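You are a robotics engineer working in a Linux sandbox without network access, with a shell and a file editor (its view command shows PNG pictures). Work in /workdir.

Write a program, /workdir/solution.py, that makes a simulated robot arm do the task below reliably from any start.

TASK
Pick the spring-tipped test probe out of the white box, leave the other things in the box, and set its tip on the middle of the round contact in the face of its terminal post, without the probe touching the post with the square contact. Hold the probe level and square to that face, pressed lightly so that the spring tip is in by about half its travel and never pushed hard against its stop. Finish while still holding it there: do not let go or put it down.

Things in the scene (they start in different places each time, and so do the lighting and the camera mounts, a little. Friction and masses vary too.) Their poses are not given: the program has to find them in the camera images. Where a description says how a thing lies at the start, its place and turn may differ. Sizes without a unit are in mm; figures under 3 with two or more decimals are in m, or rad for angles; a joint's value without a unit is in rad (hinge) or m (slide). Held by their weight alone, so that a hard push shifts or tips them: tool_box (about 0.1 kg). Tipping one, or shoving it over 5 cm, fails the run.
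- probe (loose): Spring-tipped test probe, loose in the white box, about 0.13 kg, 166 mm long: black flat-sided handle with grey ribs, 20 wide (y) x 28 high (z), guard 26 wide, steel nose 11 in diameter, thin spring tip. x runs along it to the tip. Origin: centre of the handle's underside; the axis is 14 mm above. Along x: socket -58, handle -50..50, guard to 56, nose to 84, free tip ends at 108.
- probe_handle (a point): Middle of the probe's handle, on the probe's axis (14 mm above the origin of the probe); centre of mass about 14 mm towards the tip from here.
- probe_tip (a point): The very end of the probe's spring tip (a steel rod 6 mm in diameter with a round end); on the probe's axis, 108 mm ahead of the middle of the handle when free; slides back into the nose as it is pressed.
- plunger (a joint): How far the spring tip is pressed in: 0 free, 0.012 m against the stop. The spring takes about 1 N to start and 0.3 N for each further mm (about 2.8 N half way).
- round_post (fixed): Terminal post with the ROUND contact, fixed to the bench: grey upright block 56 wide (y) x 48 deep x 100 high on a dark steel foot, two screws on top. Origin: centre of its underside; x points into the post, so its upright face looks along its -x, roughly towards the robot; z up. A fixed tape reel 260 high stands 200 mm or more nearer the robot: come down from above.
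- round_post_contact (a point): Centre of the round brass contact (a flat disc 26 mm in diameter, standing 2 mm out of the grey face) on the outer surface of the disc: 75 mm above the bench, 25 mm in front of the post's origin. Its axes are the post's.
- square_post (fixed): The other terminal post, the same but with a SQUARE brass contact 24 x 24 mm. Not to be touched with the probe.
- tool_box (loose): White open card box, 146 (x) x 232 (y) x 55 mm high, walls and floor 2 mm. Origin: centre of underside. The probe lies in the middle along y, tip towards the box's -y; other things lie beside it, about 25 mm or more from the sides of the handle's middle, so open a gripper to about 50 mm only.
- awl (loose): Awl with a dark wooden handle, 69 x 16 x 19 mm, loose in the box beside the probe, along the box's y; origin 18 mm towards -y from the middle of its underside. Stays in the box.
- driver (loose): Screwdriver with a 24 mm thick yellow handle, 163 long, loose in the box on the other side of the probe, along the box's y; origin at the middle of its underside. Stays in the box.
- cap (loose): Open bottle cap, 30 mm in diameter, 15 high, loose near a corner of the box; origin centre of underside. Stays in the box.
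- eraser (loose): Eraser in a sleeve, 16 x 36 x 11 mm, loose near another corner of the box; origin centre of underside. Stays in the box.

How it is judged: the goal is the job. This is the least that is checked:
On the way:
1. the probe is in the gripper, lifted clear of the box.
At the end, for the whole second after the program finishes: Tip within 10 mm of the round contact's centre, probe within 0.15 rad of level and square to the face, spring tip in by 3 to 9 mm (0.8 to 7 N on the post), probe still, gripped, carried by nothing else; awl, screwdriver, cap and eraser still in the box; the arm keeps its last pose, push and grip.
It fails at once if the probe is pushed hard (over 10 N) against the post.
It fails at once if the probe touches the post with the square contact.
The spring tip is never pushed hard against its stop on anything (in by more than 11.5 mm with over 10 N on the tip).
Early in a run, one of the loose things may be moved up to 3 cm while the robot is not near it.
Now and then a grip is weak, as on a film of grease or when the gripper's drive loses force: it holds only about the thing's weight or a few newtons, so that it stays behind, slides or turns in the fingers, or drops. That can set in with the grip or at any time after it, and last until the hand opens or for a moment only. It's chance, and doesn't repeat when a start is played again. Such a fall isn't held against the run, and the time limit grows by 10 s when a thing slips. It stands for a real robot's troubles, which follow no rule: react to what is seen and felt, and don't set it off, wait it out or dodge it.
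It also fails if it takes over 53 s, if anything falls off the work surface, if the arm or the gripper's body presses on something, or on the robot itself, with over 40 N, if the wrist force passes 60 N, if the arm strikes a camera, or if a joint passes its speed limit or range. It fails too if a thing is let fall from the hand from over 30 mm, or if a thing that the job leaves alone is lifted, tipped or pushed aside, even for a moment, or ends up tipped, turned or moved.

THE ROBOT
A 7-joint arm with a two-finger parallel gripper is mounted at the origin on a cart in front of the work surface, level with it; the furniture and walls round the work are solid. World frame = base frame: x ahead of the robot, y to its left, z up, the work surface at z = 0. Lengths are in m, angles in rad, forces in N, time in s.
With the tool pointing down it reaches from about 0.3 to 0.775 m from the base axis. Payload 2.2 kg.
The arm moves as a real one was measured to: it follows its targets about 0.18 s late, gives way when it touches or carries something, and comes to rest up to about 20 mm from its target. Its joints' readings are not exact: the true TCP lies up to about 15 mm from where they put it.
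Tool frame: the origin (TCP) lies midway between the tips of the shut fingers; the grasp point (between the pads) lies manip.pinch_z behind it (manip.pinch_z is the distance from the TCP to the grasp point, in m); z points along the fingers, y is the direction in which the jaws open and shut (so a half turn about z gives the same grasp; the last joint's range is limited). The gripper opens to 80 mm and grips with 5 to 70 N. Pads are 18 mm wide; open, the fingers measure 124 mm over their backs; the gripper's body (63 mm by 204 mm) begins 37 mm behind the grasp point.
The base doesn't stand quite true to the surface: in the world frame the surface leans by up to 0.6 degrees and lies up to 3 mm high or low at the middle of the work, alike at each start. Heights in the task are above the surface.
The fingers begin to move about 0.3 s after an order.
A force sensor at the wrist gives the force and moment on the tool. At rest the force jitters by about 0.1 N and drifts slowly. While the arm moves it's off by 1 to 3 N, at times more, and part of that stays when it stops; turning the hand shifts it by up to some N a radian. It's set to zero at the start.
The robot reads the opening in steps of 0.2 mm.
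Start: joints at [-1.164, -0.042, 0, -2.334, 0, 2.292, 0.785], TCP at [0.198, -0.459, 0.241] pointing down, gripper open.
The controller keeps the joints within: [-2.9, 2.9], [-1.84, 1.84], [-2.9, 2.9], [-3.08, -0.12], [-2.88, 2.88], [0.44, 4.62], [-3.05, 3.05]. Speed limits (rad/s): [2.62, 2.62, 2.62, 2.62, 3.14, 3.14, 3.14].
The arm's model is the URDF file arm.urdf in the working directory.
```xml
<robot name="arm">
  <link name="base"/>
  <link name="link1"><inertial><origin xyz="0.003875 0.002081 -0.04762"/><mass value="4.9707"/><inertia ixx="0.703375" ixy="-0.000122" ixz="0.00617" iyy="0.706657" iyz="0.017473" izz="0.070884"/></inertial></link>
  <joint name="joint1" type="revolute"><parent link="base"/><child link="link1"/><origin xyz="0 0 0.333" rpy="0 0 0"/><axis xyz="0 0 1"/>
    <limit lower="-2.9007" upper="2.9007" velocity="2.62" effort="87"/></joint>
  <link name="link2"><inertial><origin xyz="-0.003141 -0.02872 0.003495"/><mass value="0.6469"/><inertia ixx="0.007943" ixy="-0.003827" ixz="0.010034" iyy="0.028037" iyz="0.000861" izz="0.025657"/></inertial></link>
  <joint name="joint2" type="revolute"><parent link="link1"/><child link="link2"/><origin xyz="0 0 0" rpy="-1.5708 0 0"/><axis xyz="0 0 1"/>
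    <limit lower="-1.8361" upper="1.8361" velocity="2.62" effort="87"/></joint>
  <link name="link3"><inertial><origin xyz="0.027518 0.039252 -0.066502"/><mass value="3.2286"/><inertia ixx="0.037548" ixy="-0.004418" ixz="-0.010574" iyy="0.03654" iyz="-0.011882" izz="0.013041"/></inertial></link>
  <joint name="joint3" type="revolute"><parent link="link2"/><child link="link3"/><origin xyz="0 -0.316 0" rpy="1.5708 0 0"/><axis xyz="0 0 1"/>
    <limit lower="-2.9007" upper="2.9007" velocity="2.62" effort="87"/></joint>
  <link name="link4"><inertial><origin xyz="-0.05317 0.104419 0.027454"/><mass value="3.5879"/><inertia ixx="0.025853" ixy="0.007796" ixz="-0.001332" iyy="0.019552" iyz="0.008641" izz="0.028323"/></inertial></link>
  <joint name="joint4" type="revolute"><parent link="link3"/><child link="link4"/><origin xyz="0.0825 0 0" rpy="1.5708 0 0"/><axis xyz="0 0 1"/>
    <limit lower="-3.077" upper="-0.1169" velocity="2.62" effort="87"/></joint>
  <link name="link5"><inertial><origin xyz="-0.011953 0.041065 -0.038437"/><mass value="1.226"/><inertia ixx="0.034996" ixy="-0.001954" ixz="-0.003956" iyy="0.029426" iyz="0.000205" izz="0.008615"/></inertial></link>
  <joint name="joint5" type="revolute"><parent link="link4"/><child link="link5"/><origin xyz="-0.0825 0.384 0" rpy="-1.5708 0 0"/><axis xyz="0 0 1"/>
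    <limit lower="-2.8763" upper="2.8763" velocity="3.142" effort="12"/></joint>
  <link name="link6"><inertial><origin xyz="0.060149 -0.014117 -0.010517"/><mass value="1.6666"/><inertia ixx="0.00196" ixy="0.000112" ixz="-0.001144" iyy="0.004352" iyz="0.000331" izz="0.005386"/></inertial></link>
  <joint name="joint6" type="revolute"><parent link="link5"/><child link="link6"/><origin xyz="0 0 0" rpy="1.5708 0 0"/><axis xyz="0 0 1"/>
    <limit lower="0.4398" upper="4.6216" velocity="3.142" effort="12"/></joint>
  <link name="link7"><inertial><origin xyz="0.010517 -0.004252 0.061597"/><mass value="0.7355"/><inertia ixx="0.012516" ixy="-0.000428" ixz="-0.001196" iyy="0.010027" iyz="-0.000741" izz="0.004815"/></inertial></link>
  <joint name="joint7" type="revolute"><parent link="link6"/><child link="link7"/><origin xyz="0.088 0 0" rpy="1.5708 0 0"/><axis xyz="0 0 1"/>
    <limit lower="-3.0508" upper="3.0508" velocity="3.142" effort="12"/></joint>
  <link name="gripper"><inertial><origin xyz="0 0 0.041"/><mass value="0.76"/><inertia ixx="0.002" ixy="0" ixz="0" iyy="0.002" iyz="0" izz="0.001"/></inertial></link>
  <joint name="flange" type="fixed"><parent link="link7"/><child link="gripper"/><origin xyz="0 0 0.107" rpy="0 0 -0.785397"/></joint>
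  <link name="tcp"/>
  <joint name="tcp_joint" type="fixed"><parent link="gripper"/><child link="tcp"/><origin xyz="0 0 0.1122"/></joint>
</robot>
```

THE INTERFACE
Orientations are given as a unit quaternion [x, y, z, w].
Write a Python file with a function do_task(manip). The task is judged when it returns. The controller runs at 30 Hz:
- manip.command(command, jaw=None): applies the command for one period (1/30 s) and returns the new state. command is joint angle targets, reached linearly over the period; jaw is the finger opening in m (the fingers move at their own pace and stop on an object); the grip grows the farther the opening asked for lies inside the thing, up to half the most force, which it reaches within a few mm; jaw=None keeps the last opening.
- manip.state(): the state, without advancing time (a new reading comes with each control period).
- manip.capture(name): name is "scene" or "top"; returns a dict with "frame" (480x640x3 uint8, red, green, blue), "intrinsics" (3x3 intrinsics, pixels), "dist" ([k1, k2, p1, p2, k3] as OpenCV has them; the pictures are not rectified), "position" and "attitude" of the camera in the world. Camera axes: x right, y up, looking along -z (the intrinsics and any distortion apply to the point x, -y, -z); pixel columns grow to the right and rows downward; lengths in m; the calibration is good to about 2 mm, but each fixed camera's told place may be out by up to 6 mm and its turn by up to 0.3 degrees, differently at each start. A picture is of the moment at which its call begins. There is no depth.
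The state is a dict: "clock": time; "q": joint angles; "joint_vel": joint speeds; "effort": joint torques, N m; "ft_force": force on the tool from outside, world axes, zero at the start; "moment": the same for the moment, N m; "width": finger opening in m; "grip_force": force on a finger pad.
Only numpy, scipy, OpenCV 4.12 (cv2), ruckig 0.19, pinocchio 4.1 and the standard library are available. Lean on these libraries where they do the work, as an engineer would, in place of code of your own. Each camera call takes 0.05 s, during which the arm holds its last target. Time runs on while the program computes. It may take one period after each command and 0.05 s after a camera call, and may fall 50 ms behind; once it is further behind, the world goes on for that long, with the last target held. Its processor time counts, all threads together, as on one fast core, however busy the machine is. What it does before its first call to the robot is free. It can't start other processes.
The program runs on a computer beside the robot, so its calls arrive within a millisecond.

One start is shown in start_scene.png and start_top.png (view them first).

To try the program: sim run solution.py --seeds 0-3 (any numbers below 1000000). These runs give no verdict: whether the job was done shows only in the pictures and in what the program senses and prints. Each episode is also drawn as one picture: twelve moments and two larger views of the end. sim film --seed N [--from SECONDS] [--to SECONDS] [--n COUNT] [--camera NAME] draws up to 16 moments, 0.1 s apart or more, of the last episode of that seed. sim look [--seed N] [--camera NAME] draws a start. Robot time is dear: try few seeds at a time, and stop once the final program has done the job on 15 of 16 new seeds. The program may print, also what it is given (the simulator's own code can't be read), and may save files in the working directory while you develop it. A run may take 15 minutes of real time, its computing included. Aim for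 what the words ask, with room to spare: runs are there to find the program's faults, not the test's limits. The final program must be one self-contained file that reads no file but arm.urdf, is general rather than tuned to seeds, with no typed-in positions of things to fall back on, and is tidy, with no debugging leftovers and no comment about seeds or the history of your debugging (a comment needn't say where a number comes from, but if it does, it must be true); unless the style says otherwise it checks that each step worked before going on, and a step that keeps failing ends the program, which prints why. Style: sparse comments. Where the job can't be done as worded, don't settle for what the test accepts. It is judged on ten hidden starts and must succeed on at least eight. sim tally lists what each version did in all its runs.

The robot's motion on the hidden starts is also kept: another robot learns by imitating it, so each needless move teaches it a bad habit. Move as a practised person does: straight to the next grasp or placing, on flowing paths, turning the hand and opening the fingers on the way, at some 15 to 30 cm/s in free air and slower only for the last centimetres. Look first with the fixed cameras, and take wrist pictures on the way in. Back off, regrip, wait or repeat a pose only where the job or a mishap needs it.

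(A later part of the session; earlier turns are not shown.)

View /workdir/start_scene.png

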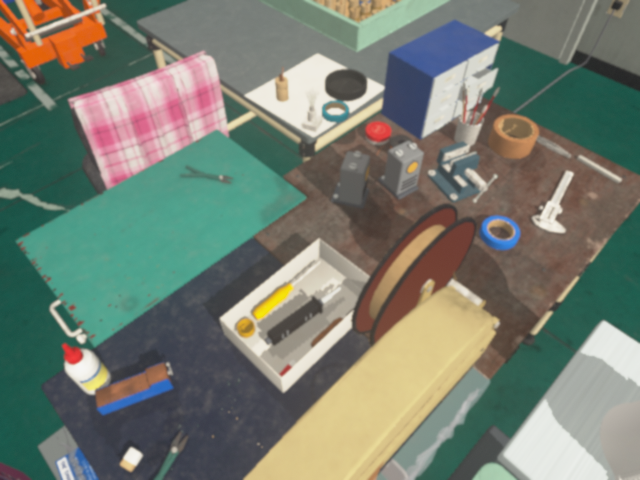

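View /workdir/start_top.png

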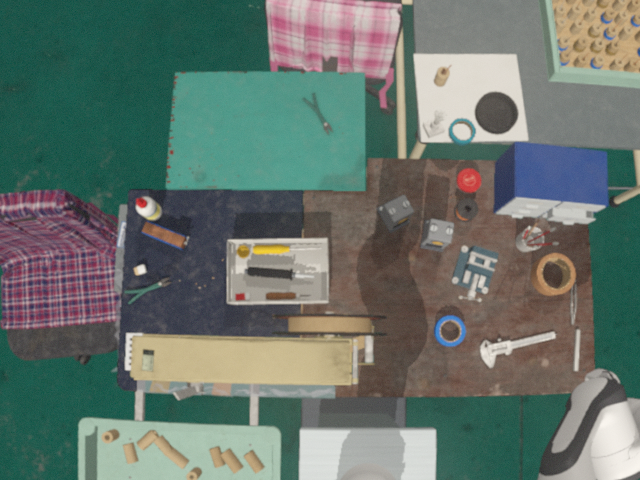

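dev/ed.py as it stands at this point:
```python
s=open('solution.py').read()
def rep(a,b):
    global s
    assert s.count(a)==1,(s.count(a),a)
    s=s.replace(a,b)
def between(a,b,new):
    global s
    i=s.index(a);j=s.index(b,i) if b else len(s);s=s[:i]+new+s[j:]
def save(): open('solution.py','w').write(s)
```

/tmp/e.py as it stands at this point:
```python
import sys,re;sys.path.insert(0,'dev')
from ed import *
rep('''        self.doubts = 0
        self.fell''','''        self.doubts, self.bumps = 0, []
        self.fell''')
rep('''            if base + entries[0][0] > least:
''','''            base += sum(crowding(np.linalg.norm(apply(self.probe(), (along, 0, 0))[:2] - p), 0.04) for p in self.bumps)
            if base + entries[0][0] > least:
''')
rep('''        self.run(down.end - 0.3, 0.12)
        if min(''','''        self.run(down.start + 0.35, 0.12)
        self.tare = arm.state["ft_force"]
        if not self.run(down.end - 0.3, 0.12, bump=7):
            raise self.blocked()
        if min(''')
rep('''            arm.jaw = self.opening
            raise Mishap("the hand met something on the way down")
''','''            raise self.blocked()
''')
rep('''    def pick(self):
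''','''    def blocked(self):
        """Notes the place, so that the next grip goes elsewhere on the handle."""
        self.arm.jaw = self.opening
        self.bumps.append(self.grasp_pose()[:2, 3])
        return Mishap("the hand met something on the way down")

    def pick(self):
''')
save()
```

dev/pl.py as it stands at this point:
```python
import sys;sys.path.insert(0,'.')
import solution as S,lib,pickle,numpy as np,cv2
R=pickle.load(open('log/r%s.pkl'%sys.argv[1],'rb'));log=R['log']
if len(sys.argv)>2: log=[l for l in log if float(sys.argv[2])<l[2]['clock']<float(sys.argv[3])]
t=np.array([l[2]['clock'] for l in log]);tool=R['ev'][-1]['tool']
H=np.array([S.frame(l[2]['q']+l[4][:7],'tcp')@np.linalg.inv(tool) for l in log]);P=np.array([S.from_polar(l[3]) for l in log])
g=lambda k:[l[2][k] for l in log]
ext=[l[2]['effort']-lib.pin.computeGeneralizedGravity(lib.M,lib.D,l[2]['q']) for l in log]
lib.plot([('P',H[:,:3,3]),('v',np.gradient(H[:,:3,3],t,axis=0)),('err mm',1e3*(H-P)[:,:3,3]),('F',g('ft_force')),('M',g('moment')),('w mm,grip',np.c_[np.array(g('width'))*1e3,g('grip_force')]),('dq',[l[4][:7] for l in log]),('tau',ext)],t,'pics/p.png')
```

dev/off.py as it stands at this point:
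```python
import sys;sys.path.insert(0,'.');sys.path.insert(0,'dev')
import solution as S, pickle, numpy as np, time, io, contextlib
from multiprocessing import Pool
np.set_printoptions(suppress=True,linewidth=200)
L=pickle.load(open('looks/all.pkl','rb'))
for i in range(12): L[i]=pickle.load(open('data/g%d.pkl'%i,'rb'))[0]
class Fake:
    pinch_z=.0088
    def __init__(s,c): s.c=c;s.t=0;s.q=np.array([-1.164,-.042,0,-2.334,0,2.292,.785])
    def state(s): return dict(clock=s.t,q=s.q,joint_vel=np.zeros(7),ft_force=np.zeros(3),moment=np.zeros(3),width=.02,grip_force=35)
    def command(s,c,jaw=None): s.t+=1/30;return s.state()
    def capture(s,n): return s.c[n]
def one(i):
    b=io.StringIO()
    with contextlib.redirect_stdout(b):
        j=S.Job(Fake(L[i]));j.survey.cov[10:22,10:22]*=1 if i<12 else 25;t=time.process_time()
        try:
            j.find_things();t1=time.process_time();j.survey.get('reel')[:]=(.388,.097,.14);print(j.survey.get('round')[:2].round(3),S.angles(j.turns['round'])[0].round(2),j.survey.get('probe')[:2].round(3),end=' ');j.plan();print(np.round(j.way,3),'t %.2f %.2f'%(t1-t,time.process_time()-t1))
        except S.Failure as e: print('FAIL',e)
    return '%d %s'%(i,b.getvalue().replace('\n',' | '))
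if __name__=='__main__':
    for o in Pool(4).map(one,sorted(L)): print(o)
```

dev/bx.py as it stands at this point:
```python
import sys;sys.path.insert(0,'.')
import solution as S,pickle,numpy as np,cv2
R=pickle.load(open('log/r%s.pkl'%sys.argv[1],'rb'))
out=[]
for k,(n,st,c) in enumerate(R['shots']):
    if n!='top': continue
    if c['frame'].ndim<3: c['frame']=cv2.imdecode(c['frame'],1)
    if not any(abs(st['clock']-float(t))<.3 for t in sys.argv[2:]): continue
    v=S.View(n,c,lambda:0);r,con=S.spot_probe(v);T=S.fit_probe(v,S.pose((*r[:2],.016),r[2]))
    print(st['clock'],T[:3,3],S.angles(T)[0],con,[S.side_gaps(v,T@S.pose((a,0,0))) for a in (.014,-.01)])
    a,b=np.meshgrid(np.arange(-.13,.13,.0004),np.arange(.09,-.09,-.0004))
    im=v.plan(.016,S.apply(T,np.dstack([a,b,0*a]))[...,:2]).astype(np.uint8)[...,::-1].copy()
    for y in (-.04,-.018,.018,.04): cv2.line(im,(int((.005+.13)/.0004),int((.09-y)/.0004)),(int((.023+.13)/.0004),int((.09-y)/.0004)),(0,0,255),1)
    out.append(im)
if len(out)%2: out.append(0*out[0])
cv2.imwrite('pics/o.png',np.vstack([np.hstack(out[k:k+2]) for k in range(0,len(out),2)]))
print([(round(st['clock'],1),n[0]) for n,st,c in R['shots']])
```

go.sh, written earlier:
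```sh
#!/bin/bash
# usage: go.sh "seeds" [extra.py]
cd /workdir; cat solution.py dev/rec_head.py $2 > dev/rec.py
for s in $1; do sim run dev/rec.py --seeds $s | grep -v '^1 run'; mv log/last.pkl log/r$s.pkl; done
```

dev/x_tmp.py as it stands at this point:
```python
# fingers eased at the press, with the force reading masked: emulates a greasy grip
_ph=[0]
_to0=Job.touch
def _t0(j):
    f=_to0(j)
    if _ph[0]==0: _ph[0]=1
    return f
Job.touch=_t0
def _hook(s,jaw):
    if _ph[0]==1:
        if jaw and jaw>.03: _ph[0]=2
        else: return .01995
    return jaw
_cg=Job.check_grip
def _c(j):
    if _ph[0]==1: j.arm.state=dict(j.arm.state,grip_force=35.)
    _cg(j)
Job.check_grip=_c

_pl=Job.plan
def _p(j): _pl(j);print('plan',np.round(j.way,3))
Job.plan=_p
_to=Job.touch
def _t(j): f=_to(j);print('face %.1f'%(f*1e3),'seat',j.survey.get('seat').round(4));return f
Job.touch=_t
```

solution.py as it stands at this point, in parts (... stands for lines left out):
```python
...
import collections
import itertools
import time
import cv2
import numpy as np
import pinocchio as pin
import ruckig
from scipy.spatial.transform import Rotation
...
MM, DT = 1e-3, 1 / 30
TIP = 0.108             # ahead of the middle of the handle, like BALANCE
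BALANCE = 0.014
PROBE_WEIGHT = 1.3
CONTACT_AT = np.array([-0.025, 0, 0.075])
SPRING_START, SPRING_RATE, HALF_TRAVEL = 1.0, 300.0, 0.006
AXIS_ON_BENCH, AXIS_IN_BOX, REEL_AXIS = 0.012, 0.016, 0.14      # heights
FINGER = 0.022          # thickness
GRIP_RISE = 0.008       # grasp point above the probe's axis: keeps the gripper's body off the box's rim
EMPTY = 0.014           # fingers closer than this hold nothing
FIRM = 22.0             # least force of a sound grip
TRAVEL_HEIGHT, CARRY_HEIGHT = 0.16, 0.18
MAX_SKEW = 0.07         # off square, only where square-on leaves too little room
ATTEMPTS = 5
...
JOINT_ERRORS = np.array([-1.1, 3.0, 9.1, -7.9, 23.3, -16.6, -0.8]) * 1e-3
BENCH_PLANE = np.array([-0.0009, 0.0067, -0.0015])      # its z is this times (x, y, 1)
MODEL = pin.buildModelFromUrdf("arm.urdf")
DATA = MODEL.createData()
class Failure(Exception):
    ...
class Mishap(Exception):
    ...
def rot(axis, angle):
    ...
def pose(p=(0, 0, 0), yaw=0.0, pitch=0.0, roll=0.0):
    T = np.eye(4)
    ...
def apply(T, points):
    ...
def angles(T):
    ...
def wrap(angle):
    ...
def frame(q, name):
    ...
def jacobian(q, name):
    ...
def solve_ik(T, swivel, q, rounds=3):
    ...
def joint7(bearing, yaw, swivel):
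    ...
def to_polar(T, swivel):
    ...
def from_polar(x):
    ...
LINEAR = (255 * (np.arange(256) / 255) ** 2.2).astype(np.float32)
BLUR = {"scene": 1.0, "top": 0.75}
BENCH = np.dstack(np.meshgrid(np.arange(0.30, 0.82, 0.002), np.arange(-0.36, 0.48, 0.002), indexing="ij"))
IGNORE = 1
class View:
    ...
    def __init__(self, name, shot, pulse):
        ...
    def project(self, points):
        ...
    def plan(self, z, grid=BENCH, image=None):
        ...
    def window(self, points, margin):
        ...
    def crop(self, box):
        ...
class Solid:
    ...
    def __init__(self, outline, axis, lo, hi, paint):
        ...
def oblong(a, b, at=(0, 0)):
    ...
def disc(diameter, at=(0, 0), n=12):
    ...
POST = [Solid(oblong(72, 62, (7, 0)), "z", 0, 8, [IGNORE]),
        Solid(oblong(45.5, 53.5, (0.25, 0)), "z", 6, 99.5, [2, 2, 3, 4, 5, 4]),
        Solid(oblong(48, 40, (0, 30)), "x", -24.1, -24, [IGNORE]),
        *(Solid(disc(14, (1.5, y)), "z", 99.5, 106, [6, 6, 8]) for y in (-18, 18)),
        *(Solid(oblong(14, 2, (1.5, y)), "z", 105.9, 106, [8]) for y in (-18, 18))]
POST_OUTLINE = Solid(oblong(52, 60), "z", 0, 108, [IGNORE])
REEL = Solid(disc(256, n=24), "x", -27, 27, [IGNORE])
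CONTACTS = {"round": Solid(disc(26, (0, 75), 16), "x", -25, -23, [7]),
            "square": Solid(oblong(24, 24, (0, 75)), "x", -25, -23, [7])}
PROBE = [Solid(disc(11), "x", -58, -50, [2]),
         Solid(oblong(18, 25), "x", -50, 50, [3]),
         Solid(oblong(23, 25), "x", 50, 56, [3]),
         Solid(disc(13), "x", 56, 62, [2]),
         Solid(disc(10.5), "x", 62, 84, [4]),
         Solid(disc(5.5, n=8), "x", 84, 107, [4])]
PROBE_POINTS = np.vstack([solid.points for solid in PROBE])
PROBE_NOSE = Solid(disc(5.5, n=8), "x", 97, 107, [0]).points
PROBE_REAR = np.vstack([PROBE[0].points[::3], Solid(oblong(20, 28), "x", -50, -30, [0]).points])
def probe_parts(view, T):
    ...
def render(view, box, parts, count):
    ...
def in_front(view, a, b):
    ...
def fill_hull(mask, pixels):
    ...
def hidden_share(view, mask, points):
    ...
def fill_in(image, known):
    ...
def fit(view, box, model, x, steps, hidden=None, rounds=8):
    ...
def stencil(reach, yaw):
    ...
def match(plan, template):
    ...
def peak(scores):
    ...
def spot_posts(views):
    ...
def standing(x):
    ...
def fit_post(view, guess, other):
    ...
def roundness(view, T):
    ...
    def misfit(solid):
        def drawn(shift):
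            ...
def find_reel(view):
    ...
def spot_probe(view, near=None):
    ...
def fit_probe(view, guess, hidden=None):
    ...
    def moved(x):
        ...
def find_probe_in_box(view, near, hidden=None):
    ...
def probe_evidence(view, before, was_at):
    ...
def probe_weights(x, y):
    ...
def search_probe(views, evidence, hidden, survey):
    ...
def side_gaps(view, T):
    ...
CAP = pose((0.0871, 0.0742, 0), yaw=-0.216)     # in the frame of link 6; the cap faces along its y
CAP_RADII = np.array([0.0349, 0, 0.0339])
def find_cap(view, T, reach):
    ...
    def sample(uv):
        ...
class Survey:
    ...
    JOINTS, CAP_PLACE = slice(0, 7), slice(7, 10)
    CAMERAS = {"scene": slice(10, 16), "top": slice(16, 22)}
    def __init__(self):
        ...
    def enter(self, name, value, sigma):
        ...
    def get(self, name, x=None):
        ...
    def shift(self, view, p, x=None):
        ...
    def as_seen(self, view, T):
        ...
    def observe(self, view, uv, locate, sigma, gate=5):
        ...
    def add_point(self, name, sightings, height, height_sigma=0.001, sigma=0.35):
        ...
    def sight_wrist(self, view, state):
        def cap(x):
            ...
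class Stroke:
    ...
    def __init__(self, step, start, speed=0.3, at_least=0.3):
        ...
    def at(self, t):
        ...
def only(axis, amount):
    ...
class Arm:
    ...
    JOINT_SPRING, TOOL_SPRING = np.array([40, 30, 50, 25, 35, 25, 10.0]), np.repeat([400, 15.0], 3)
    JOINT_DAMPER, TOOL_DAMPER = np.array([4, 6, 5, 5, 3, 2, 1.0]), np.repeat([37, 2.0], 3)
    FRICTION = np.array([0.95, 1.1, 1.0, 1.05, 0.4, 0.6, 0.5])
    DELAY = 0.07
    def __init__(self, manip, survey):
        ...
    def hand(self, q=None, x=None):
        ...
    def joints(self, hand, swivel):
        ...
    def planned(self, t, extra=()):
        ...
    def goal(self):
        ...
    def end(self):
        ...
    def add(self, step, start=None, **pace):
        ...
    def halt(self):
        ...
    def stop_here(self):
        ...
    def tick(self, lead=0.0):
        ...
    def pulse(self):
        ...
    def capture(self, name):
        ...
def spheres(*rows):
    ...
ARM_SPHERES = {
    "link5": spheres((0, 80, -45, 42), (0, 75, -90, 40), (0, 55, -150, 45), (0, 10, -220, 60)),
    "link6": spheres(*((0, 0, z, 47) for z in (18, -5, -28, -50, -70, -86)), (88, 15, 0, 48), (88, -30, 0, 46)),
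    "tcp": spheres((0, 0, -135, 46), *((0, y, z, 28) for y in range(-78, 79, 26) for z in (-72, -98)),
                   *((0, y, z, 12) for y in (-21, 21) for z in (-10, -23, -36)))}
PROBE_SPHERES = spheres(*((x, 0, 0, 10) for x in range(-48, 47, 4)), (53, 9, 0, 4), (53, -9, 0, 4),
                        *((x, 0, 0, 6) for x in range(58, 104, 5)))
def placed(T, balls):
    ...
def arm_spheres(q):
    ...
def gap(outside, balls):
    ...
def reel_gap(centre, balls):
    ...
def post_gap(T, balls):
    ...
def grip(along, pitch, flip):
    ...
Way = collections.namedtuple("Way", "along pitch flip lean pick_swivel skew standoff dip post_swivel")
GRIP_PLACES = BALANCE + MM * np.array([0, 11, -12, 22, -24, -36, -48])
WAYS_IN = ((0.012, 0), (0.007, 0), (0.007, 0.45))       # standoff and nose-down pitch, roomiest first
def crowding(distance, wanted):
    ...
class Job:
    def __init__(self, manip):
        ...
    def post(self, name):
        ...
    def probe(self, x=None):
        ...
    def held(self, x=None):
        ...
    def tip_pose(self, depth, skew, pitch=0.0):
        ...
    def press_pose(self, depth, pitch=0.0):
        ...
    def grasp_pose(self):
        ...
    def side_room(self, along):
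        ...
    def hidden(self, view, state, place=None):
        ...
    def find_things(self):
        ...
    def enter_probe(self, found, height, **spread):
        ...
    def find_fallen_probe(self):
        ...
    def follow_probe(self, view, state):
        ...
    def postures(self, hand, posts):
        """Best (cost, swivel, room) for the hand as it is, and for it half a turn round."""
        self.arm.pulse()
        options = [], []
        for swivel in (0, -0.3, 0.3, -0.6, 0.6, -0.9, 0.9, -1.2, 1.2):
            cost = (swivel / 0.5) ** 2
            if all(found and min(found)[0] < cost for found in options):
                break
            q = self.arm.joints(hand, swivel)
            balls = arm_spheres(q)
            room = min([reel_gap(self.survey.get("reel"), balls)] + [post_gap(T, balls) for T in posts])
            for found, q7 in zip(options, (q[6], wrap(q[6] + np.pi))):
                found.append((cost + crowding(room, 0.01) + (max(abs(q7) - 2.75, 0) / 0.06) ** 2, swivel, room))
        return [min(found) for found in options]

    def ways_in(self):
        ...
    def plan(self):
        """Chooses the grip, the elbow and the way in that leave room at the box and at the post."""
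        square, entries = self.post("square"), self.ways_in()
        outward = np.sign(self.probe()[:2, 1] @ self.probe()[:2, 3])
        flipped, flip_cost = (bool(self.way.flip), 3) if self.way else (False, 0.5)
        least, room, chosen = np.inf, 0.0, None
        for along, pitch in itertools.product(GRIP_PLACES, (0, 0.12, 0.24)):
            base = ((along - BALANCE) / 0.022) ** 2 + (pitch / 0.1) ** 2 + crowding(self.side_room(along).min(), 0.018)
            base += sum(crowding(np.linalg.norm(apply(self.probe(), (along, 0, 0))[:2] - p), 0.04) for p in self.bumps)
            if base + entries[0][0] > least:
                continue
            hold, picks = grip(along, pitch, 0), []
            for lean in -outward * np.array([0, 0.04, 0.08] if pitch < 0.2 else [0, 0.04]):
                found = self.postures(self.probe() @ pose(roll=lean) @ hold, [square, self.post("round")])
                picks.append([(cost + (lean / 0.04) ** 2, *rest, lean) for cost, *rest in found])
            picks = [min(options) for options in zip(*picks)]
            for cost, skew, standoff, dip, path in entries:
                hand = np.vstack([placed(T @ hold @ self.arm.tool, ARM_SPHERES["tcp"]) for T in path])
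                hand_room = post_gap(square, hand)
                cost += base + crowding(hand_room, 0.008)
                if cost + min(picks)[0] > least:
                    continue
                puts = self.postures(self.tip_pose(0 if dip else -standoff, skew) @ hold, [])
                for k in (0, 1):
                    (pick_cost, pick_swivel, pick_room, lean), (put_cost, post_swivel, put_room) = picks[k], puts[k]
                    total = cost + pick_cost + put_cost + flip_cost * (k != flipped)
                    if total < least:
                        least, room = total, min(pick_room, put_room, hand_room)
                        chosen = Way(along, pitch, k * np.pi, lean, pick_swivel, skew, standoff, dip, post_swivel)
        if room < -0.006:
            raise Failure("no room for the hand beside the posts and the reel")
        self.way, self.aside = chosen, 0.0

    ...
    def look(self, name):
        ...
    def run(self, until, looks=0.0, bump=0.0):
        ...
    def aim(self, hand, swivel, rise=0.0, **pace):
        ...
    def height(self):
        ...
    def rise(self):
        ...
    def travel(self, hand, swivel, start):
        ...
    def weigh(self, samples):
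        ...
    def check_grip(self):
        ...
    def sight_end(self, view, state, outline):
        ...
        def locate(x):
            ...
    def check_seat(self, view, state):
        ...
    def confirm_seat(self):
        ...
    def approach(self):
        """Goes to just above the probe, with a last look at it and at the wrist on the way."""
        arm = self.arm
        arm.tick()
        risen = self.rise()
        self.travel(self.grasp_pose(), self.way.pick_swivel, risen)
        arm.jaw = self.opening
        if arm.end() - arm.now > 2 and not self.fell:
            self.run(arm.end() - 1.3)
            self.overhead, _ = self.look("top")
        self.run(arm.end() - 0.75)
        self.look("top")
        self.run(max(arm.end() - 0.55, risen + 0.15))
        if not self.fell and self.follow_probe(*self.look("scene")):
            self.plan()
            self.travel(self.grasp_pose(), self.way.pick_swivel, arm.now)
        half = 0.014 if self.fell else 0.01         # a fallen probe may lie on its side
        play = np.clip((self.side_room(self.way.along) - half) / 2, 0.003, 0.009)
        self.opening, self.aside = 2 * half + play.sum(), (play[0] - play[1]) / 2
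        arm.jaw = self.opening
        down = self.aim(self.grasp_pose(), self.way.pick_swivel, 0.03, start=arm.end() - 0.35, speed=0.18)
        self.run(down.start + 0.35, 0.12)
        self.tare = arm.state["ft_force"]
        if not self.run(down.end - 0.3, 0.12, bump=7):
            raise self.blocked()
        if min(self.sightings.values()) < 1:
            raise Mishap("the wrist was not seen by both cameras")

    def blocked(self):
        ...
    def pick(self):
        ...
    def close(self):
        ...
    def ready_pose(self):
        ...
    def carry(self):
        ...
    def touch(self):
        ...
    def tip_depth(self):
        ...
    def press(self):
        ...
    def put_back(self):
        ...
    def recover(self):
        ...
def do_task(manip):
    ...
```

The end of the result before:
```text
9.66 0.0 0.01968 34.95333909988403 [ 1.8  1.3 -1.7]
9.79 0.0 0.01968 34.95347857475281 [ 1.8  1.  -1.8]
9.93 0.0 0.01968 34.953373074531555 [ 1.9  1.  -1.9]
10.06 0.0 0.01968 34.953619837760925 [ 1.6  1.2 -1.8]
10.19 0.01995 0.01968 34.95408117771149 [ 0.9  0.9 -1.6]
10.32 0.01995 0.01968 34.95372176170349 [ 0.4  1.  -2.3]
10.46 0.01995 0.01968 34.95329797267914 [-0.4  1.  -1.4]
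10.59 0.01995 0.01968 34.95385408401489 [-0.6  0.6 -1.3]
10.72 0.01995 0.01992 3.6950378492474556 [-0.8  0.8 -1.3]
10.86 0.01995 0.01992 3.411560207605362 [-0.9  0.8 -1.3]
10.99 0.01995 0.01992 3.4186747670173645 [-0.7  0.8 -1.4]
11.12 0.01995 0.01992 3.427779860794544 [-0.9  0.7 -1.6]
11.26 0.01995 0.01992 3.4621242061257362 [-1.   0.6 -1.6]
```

```bash
cd /workdir && cat > /tmp/e.py <<'E'
import sys,re;sys.path.insert(0,'dev')
from ed import *
rep('''        down = self.aim(self.grasp_pose(), self.way.pick_swivel, 0.03, start=arm.end() - 0.35, speed=0.18)
''','''        speed = 0.09 if self.fell else 0.18         # and may lie among clutter
        down = self.aim(self.grasp_pose(), self.way.pick_swivel, 0.03, start=arm.end() - 0.35, speed=speed)
''')
rep('''        half = 0.014 if self.fell else 0.01         # a fallen probe may lie on its side
''','''        half, speed = (0.014, 0.09) if self.fell else (0.01, 0.18)      # if fallen, it may lie on its side, in clutter
''')
rep('''        speed = 0.09 if self.fell else 0.18         # and may lie among clutter
''','')
save()
E
python3 /tmp/e.py; python3 - <<'E'
s=open('dev/x_tmp.py').read().replace('.01995','.019982').replace('''    f=_to0(j)
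    if _ph[0]==0: _ph[0]=1
''','''    if _ph[0]==0: _ph[0]=1
    f=_to0(j)
''');open('dev/x_g.py','w').write(s)
E
dev/go.sh 48 dev/x_g.py
```

```text
seed 48: ran (12.55 s, 0.6 s of it while the program computed)
  peaks (forces smoothed over 0.04 s; joint_speed as a share of its limit): {'wrist_N': 2.85, 'joint_speed': 0.61}
  printed:
    plan [ 0.025  0.12   0.    -0.04   0.     0.     0.012  0.     0.   ]
    face 0.0 seat [-0.0001  0.0001  0.003   0.0015]
    Holding the tip on the round contact with 2.5 N.
seed 48 drawn, picture: /workdir/pics/film_53_48.png
```

```bash
cd /workdir && python3 -c "
import pickle;R=pickle.load(open('log/r48.pkl','rb'))
for l in R['log'][-70::5]: print(round(l[2]['clock'],2),l[1],l[2]['width'],round(l[2]['grip_force'],1),l[2]['ft_force'].round(1),l[2]['moment'].round(2))"; sed -i 's/.019982/.020012/' dev/x_g.py; dev/go.sh 48 dev/x_g.py;python3 -c "
import pickle;R=pickle.load(open('log/r48.pkl','rb'))
for l in [l for l in R['log'] if 9<l[2]['clock']<13][::5]: print(round(l[2]['clock'],2),l[1],l[2]['width'],round(l[2]['grip_force'],1),l[2]['ft_force'].round(1),l[2]['moment'].round(2))"
```

```text
8.9 0.0 0.01968 34.8 [ 0.   1.4 -1.5] [-0.01 -0.18  0.01]
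9.07 0.019982 0.01968 34.8 [-0.   1.3 -1.1] [-0.01 -0.17  0.01]
9.23 0.019982 0.01968 34.8 [-0.2  1.4 -1.2] [-0.   -0.14  0.02]
9.4 0.019982 0.01968 34.8 [ 0.1  1.3 -1.5] [-0.01 -0.17  0.01]
9.57 0.019982 0.02016 5.3 [-0.3  1.3 -1.2] [-0.01 -0.19  0.03]
9.73 0.019982 0.02016 5.2 [-0.1  1.4 -1.3] [-0.01 -0.18  0.  ]
9.9 0.019982 0.02016 5.2 [-0.3  1.4 -1. ] [-0.   -0.18  0.01]
10.07 0.019982 0.02016 5.2 [-0.6  1.5 -1.1] [0.03 0.03 0.02]
10.23 0.019982 0.02016 5.2 [-2.1  1.3 -0.9] [0.05 0.21 0.01]
10.4 0.019982 0.02016 5.2 [-2.6  1.7 -1.1] [0.03 0.38 0.01]
10.57 0.019982 0.02016 5.1 [-2.8  1.5 -1. ] [0.02 0.4  0.01]
10.73 0.019982 0.02016 5.1 [-2.7  1.6 -0.9] [0.02 0.39 0.01]
10.9 0.019982 0.02016 5.1 [-2.8  1.5 -0.9] [0.01 0.39 0.  ]
11.07 0.019982 0.02016 5.1 [-2.7  1.4 -1.1] [ 0.02  0.4  -0.  ]
seed 48: ran (12.52 s, 0.56 s of it while the program computed)
  peaks (forces smoothed over 0.04 s; joint_speed as a share of its limit): {'wrist_N': 2.85, 'joint_speed': 0.62}
  printed:
    plan [ 0.025  0.12   0.    -0.04   0.     0.     0.012  0.     0.   ]
    face 0.1 seat [-0.0001  0.0001  0.0029  0.0015]
    Holding the tip on the round contact with 2.5 N.
seed 48 drawn, picture: /workdir/pics/film_54_48.png
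9.01 0.020012 0.01968 34.8 [-0.1  1.5 -1.4] [-0.01 -0.19  0.01]
9.18 0.020012 0.01968 34.8 [-0.2  1.5 -1.4] [ 0.   -0.16  0.01]
9.34 0.020012 0.01968 34.8 [ 0.3  1.4 -1.3] [-0.   -0.17  0.02]
9.51 0.020012 0.02016 4.8 [-0.3  1.4 -1.2] [-0.01 -0.18  0.01]
9.68 0.020012 0.02016 4.6 [-0.2  1.5 -1.3] [-0.01 -0.18  0.02]
9.84 0.020012 0.02016 4.6 [-0.2  1.6 -1.4] [-0.   -0.18  0.01]
10.01 0.020012 0.02016 4.6 [-0.2  1.3 -1.1] [-0.01 -0.17  0.01]
10.18 0.020012 0.02016 4.6 [-1.6  1.7 -1.3] [ 0.03  0.17 -0.  ]
10.34 0.020012 0.02016 4.6 [-2.4  1.5 -1.2] [0.05 0.36 0.  ]
10.51 0.020012 0.02016 4.4 [-2.6  1.2 -1. ] [-0.    0.37 -0.  ]
10.68 0.020012 0.02016 4.4 [-2.8  1.4 -1. ] [-0.01  0.4  -0.  ]
10.84 0.020012 0.02016 4.5 [-2.8  1.5 -0.9] [-0.01  0.41 -0.  ]
11.01 0.020012 0.02016 4.5 [-2.7  1.5 -1. ] [ 0.01  0.4  -0.  ]
11.18 0.020012 0.02016 4.5 [-2.7  1.4 -1. ] [ 0.    0.39 -0.01]
```

```bash
cd /workdir && cat > dev/x_g.py <<'E'
_n=[0];_pr=Job.press
def _p1(j):
    f=_pr(j);_n[0]+=1
    if _n[0]==1: raise Mishap('forced')
    return f
Job.press=_p1
E
cat dev/x_say.py >> dev/x_g.py; dev/go.sh 52 dev/x_g.py; python3 dev/pl.py 52; sim run solution.py --seeds 100-103
```

View /workdir/pics/p.png

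```text
seed 52: ran (31.75 s, 0.53 s of it while the program computed)
  peaks (forces smoothed over 0.04 s; joint_speed as a share of its limit): {'wrist_N': 3.01, 'joint_speed': 0.46}
  printed:
    plan [ 0.014  0.     0.    -0.     0.3    0.     0.012  0.     0.   ]
    plan [ 0.014  0.     0.    -0.     0.3    0.     0.012  0.     0.   ]
    face -0.0 seat [-0.0009  0.0003 -0.0024 -0.0031]
    Mishap: forced.
    plan [ 0.014  0.     0.    -0.     0.3    0.     0.012  0.     0.   ]
    face -0.9 seat [-0.0007  0.0002 -0.0013 -0.0019]
    Holding the tip on the round contact with 2.8 N.
seed 52 drawn, picture: /workdir/pics/film_55_52.png
seed 100: ran (12.82 s, 0.48 s of it while the program computed)
  peaks (forces smoothed over 0.04 s; joint_speed as a share of its limit): {'wrist_N': 2.94, 'joint_speed': 0.7}
  printed:
    Holding the tip on the round contact with 2.8 N.
    For lack of room the probe is 0.070 rad off square.
seed 101: ran (12.27 s, 0.45 s of it while the program computed)
  peaks (forces smoothed over 0.04 s; joint_speed as a share of its limit): {'wrist_N': 2.99, 'joint_speed': 0.64}
  printed:
    Holding the tip on the round contact with 2.8 N.
seed 102: ran (12.77 s, 0.52 s of it while the program computed)
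  peaks (forces smoothed over 0.04 s; joint_speed as a share of its limit): {'wrist_N': 3.59, 'joint_speed': 0.69}
  printed:
    Holding the tip on the round contact with 2.9 N.
seed 103: ran (12.19 s, 0.44 s of it while the program computed)
  peaks (forces smoothed over 0.04 s; joint_speed as a share of its limit): {'wrist_N': 2.94, 'joint_speed': 0.65}
  printed:
    Holding the tip on the round contact with 2.8 N.
seed 100 drawn, picture: /workdir/pics/film_59_100.png
seed 101 drawn, picture: /workdir/pics/film_59_101.png
seed 102 drawn, picture: /workdir/pics/film_59_102.png
seed 103 drawn, picture: /workdir/pics/film_59_103.png
4 run
```

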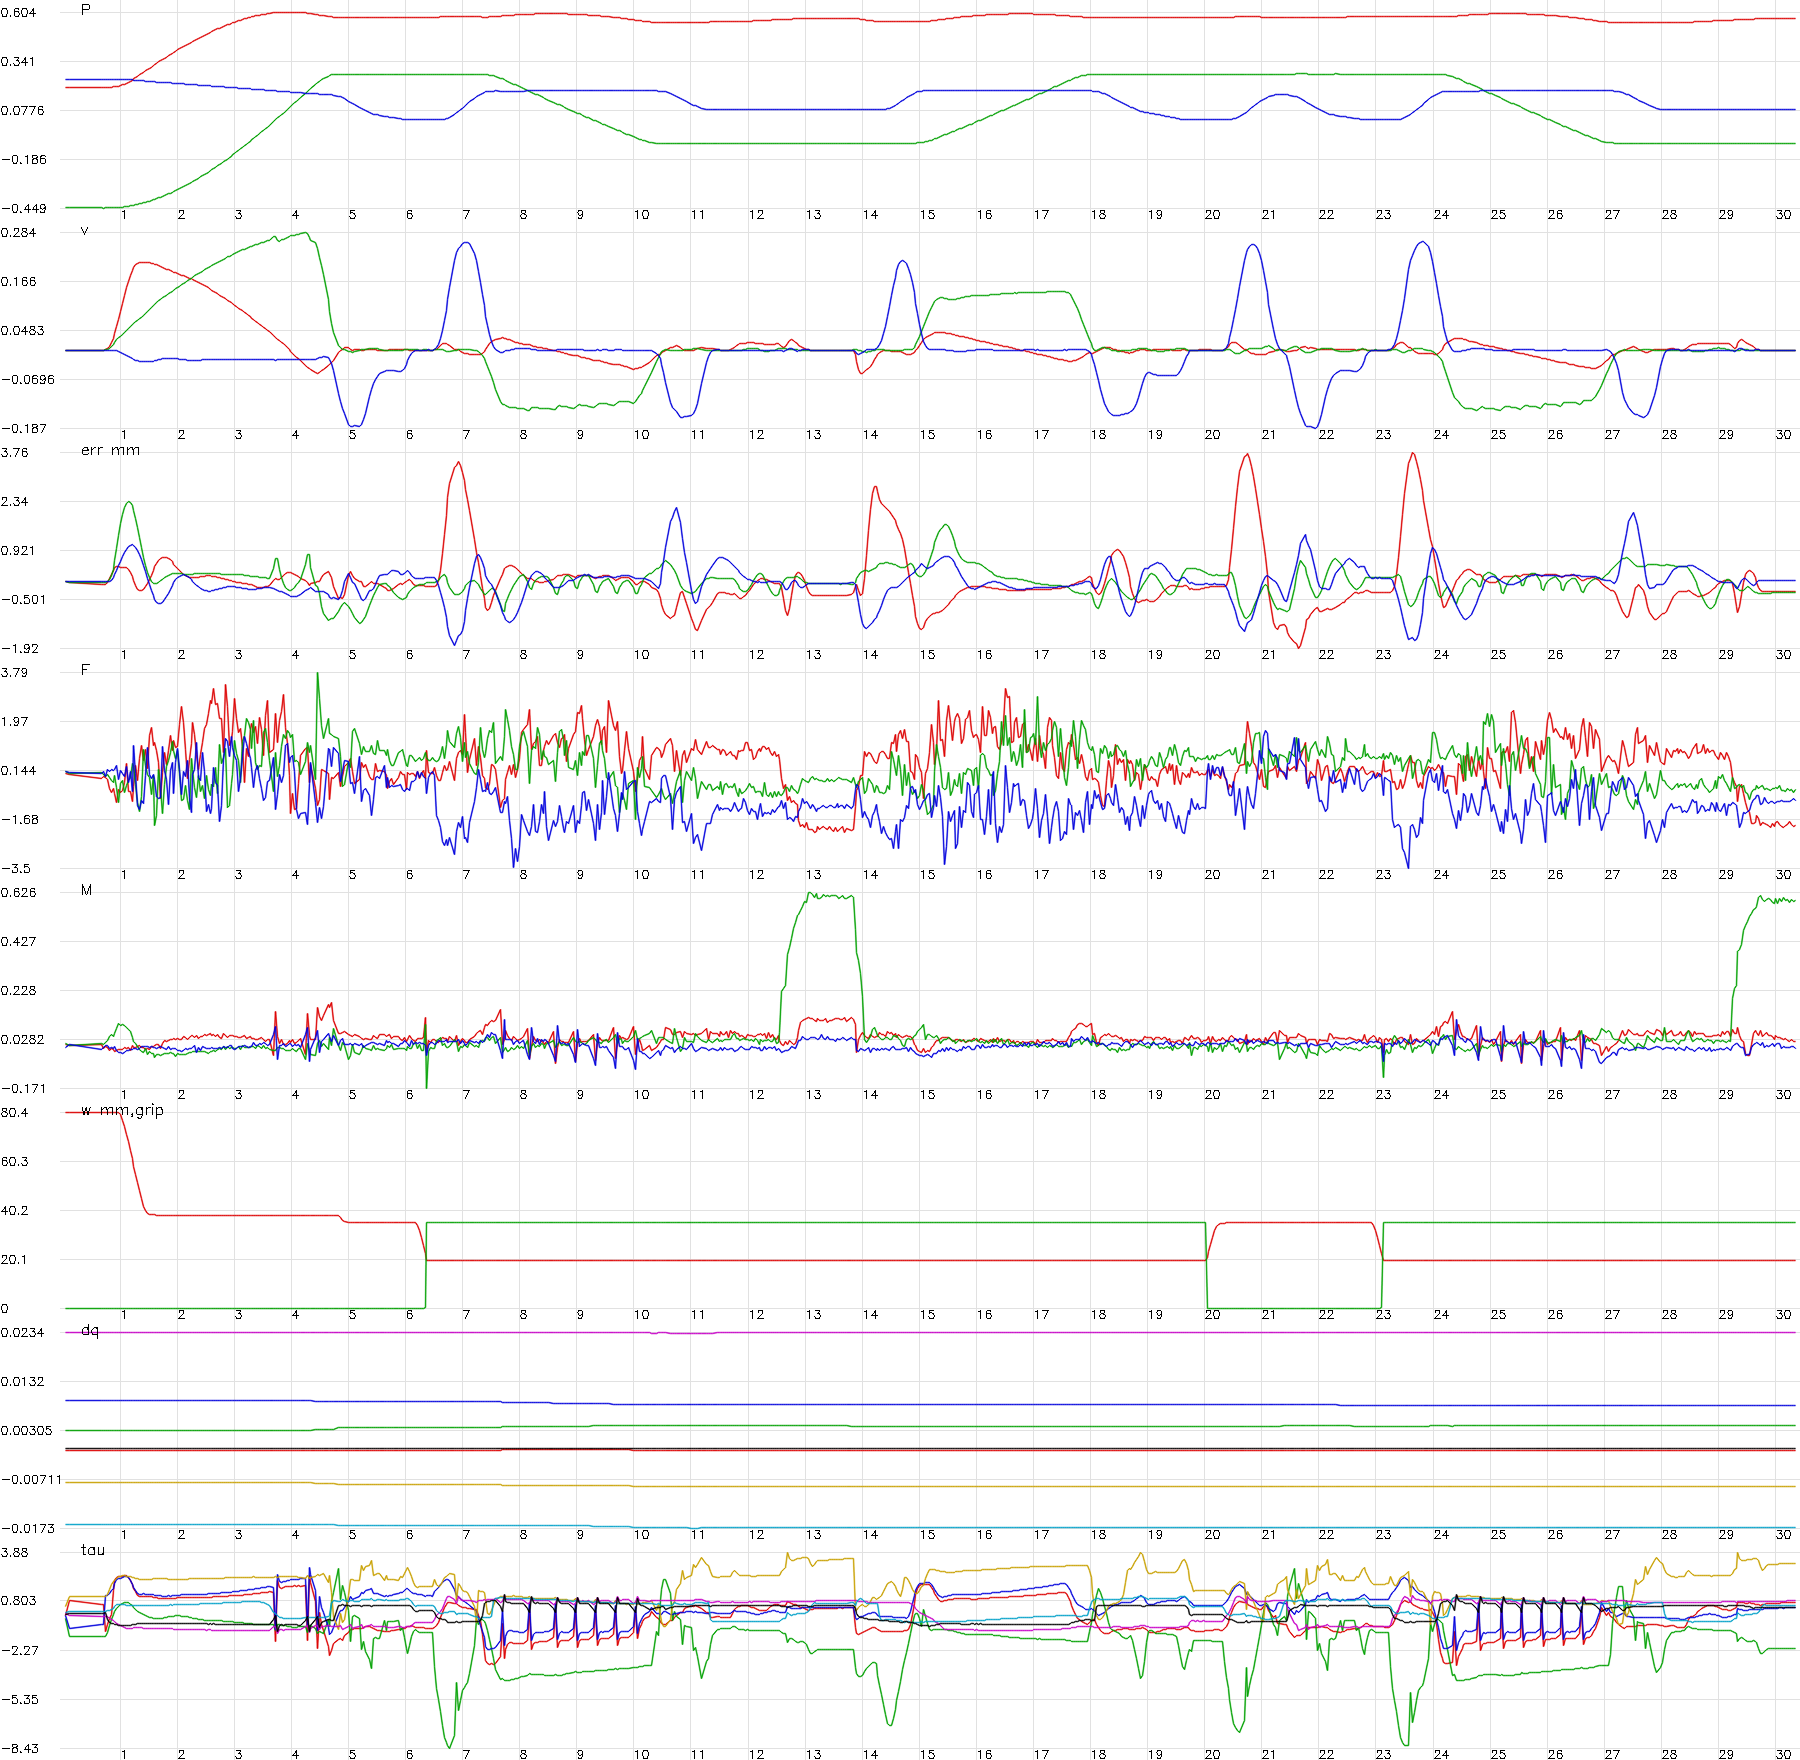

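```bash
cd /workdir && python3 dev/off.py > /tmp/before.txt; cat > /tmp/e.py <<'E'
import sys,re;sys.path.insert(0,'dev')
from ed import *
rep('"""Best (cost, swivel, room) for','"""Best (cost, swivel, room, joint 7) for')
rep('''                found.append((cost + crowding(room, 0.01) + (max(abs(q7) - 2.75, 0) / 0.06) ** 2, swivel, room))''','''                found.append((cost + crowding(room, 0.01) + (max(abs(q7) - 2.75, 0) / 0.06) ** 2, swivel, room, q7))''')
rep('''        flipped, flip_cost = (bool(self.way.flip), 3) if self.way else (False, 0.5)
''','''        q7, turn_cost = joint7(*self.arm.goal()[[1, 3, 6]]), 1.0 if self.way else 0.1
''')
rep('''                    (pick_cost, pick_swivel, pick_room, lean), (put_cost, post_swivel, put_room) = picks[k], puts[k]
                    total = cost + pick_cost + put_cost + flip_cost * (k != flipped)
''','''                    pick_cost, pick_swivel, pick_room, pick_q7, lean = picks[k]
                    put_cost, post_swivel, put_room, put_q7 = puts[k]
                    total = cost + pick_cost + put_cost + turn_cost * abs(pick_q7 - q7)
                    total += 3 * max(abs(put_q7 - pick_q7) - 2.6, 0)
''')
save()
E
python3 /tmp/e.py; cat > dev/turn.py <<'E'
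import sys;sys.path.insert(0,'dev')
from off import *
def two(i):
    j=S.Job(Fake(L[i]));j.survey.cov[10:22,10:22]*=1 if i<12 else 25
    try: j.find_things();j.survey.get('reel')[:]=(.388,.097,.14);j.plan()
    except S.Failure: return None
    w=j.way;a=j.arm.joints(j.grasp_pose(),w.pick_swivel);b=j.arm.joints(j.tip_pose(0,w.skew)@S.grip(w.along,w.pitch,w.flip),w.post_swivel)
    return '%d q7 %.2f %.2f turn %.2f %s'%(i,a[6],b[6],b[6]-a[6],np.round(w,3))
for o in Pool(4).map(two,sorted(L)):
    if o: print(o)
E
python3 dev/turn.py; python3 dev/bx.py 52 0.1 3.6 | head -3
```

```text
1 q7 -0.03 -2.49 turn -2.46 [ 0.014  0.     3.142 -0.     0.     0.     0.012  0.     0.   ]
2 q7 -0.37 -2.10 turn -1.72 [ 0.014  0.     3.142 -0.    -0.3    0.     0.012  0.     0.   ]
3 q7 -0.49 -2.29 turn -1.80 [ 0.025  0.     3.142 -0.     0.     0.     0.012  0.     0.   ]
4 q7 -0.01 -2.35 turn -2.33 [ 0.002  0.     3.142 -0.     0.     0.     0.012  0.     0.   ]
5 q7 -0.08 -2.71 turn -2.63 [ 0.025  0.     3.142 -0.     0.     0.     0.012  0.    -0.3  ]
7 q7 -0.40 -2.69 turn -2.29 [ 0.014  0.     3.142 -0.04   0.     0.     0.012  0.    -0.3  ]
8 q7 -0.65 -2.69 turn -2.04 [ 0.014  0.     3.142 -0.     0.     0.     0.012  0.     0.   ]
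9 q7 2.20 0.41 turn -1.78 [ 0.036  0.12   0.    -0.     0.     0.     0.007  0.     0.   ]
10 q7 -0.36 -2.36 turn -2.00 [ 0.014  0.     3.142 -0.     0.     0.     0.012  0.    -0.3  ]
11 q7 -0.01 -2.77 turn -2.76 [-0.022  0.     3.142 -0.     0.     0.035  0.012  0.     0.   ]
20 q7 1.95 0.49 turn -1.46 [ 0.014  0.     0.    -0.04  -0.9    0.     0.012  0.     0.   ]
21 q7 -0.32 -1.53 turn -1.21 [-0.01   0.     3.142 -0.04  -0.3    0.     0.012  0.     1.2  ]
22 q7 2.18 0.53 turn -1.65 [ 0.036  0.     0.    -0.04  -0.3    0.     0.012  0.     0.   ]
23 q7 -0.03 -2.75 turn -2.72 [ 0.002  0.     3.142 -0.     0.     0.     0.012  0.     0.   ]
24 q7 2.24 1.23 turn -1.01 [ 0.014  0.     0.    -0.04  -0.9    0.07   0.007  0.     0.9  ]
25 q7 -0.76 -2.40 turn -1.63 [ 0.025  0.12   3.142 -0.     0.     0.     0.012  0.    -0.3  ]
27 q7 -0.14 -2.75 turn -2.62 [ 0.014  0.     3.142 -0.     0.     0.     0.012  0.     0.3  ]
28 q7 -0.22 -2.62 turn -2.41 [ 0.002  0.     3.142 -0.     0.     0.     0.012  0.     0.3  ]
30 q7 -0.40 -2.19 turn -1.80 [-0.034  0.12   3.142 -0.     0.    -0.035  0.012  0.     0.   ]
31 q7 -0.39 -2.75 turn -2.36 [ 0.014  0.     3.142 -0.     0.     0.     0.012  0.     0.   ]
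32 q7 -0.66 -2.29 turn -1.62 [ 0.036  0.12   3.142 -0.     0.     0.     0.007  0.45  -0.3  ]
33 q7 -0.29 -2.00 turn -1.71 [ 0.002  0.     3.142 -0.04   0.     0.     0.012  0.     0.   ]
34 q7 -0.62 -2.64 turn -2.02 [ 0.002  0.     3.142 -0.04   0.     0.     0.012  0.     0.   ]
35 q7 2.11 1.08 turn -1.04 [ 0.036  0.12   0.    -0.08   0.     0.     0.012  0.     0.   ]
36 q7 -0.49 -2.29 turn -1.80 [ 0.014  0.     3.142 -0.04   0.     0.     0.012  0.     0.   ]
37 q7 -0.70 -2.50 turn -1.80 [ 0.036  0.12   3.142 -0.     0.     0.     0.012  0.     0.3  ]
38 q7 -0.54 -2.51 turn -1.96 [ 0.014  0.     3.142 -0.     0.     0.     0.012  0.     0.   ]
41 q7 -0.62 -2.23 turn -1.62 [ 0.014  0.     3.142 -0.     0.     0.     0.012  0.     0.   ]
42 q7 -0.75 -2.26 turn -1.51 [ 0.002  0.     3.142 -0.    -0.3    0.     0.012  0.     0.   ]
43 q7 -0.58 -2.23 turn -1.65 [ 0.036  0.     3.142 -0.     0.     0.     0.012  0.    -0.3  ]
44 q7 -0.70 -2.66 turn -1.96 [ 0.014  0.     3.142 -0.     0.     0.     0.012  0.     0.   ]
45 q7 -0.60 -2.29 turn -1.68 [ 0.014  0.     3.142 -0.     0.     0.     0.012  0.     0.   ]
46 q7 -0.67 -2.22 turn -1.55 [ 0.014  0.     3.142 -0.     0.     0.     0.012  0.     0.   ]
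47 q7 -0.31 -2.40 turn -2.09 [ 0.014  0.     3.142 -0.     0.     0.     0.012  0.     0.   ]
48 q7 2.28 0.77 turn -1.51 [ 0.025  0.12   0.    -0.04   0.     0.     0.012  0.     0.   ]
49 q7 2.13 0.65 turn -1.47 [ 0.036  0.12   0.    -0.04   0.     0.     0.007  0.     0.3  ]
50 q7 2.22 0.55 turn -1.67 [ 0.036  0.12   0.    -0.     0.     0.     0.007  0.45  -0.3  ]
52 q7 0.16 -2.60 turn -2.75 [ 0.014  0.     3.142 -0.     0.     0.     0.012  0.     0.   ]
53 q7 2.43 0.19 turn -2.24 [ 0.014  0.     0.    -0.     0.     0.     0.012  0.     0.   ]
54 q7 -0.39 -2.33 turn -1.94 [ 0.036  0.     3.142 -0.     0.     0.     0.012  0.     0.   ]
56 q7 1.85 0.54 turn -1.31 [ 0.002  0.     0.    -0.04  -1.2    0.     0.012  0.    -0.3  ]
57 q7 -0.44 -2.75 turn -2.31 [ 0.014  0.     3.142 -0.     0.     0.     0.012  0.     0.   ]
58 q7 -0.68 -2.18 turn -1.50 [ 0.036  0.12   3.142 -0.04  -0.6    0.     0.007  0.45  -0.3  ]
59 q7 -0.53 -2.52 turn -1.98 [ 0.014  0.     3.142 -0.     0.     0.     0.012  0.     0.   ]
60 q7 2.11 0.86 turn -1.25 [ 0.025  0.12   0.    -0.     0.     0.     0.012  0.     0.   ]
61 q7 2.32 0.92 turn -1.40 [ 0.036  0.12   0.    -0.     0.    -0.07   0.007  0.45  -0.3  ]
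62 q7 -0.33 -2.17 turn -1.83 [ 0.014  0.     3.142 -0.     0.     0.     0.012  0.     0.   ]
63 q7 -0.69 -2.51 turn -1.82 [ 0.025  0.12   3.142 -0.     0.     0.     0.007  0.    -0.3  ]
64 q7 -0.23 -2.08 turn -1.85 [ 0.002  0.     3.142 -0.     0.     0.035  0.012  0.     0.9  ]
65 q7 -0.16 -2.02 turn -1.86 [ 0.014  0.     3.142 -0.     0.     0.     0.012  0.     0.   ]
66 q7 -0.40 -2.38 turn -1.98 [ 0.014  0.     3.142 -0.     0.     0.     0.012  0.     0.   ]
69 q7 -0.67 -2.29 turn -1.62 [ 0.002  0.     3.142 -0.    -0.3    0.     0.012  0.     0.   ]
70 q7 -0.63 -2.60 turn -1.97 [ 0.014  0.     3.142 -0.04   0.     0.     0.012  0.    -0.3  ]
71 q7 -0.59 -2.65 turn -2.07 [ 0.036  0.     3.142 -0.     0.    -0.07   0.012  0.     0.   ]
72 q7 0.02 -2.40 turn -2.42 [ 0.014  0.     3.142 -0.     0.     0.     0.012  0.     0.   ]
73 q7 2.38 0.33 turn -2.05 [ 0.025  0.     0.    -0.     0.     0.     0.012  0.    -0.3  ]
74 q7 2.24 0.54 turn -1.70 [ 0.002  0.     0.    -0.08  -0.3    0.035  0.012  0.     0.   ]
75 q7 -0.62 -2.45 turn -1.84 [ 0.014  0.     3.142 -0.     0.     0.     0.012  0.     0.   ]
76 q7 -0.74 -2.11 turn -1.37 [ 0.025  0.     3.142 -0.     0.     0.     0.012  0.     0.9  ]
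78 q7 -0.49 -2.09 turn -1.60 [ 0.014  0.     3.142 -0.     0.     0.     0.012  0.     0.   ]
79 q7 0.03 -1.87 turn -1.90 [ 0.014  0.     3.142 -0.     0.     0.     0.012  0.     0.   ]
0.1167 [0.58365555 0.27850532 0.016     ] -2.063482457240221 133.14897 [array([0.05 , 0.044]), array([0.049, 0.047])]
3.6083 [0.58390602 0.27897824 0.016     ] -2.0660543796080266 130.60341 [array([0.05 , 0.044]), array([0.049, 0.047])]
[(0.0, 's'), (0.1, 't'), (3.6, 't'), (4.2, 't'), (4.3, 's'), (4.6, 't'), (4.7, 's'), (4.9, 't'), (5.1, 's'), (5.3, 't'), (5.5, 's'), (5.8, 't'), (6.8, 's'), (7.1, 's'), (7.6, 's'), (8.1, 's'), (8.5, 's'), (8.9, 's'), (9.2, 's'), (9.6, 's'), (9.9, 's'), (10.2, 's'), (10.3, 's'), (10.6, 't'), (10.7, 's'), (10.9, 't'), (11.1, 's'), (11.2, 't'), (11.4, 's'), (13.7, 's'), (20.6, 't'), (21.1, 's'), (21.3, 't'), (21.5, 's'), (21.7, 't'), (21.9, 's'), (22.0, 't'), (22.3, 's'), (22.5, 't'), (23.5, 's'), (23.8, 's'), (24.3, 's'), (24.7, 's'), (25.1, 's'), (25.4, 's'), (25.8, 's'), (26.1, 's'), (26.5, 's'), (26.8, 's'), (27.0, 's'), (27.2, 't'), (27.4, 's'), (27.6, 't'), (27.8, 's'), (27.9, 't'), (28.1, 's'), (30.3, 's')]
```

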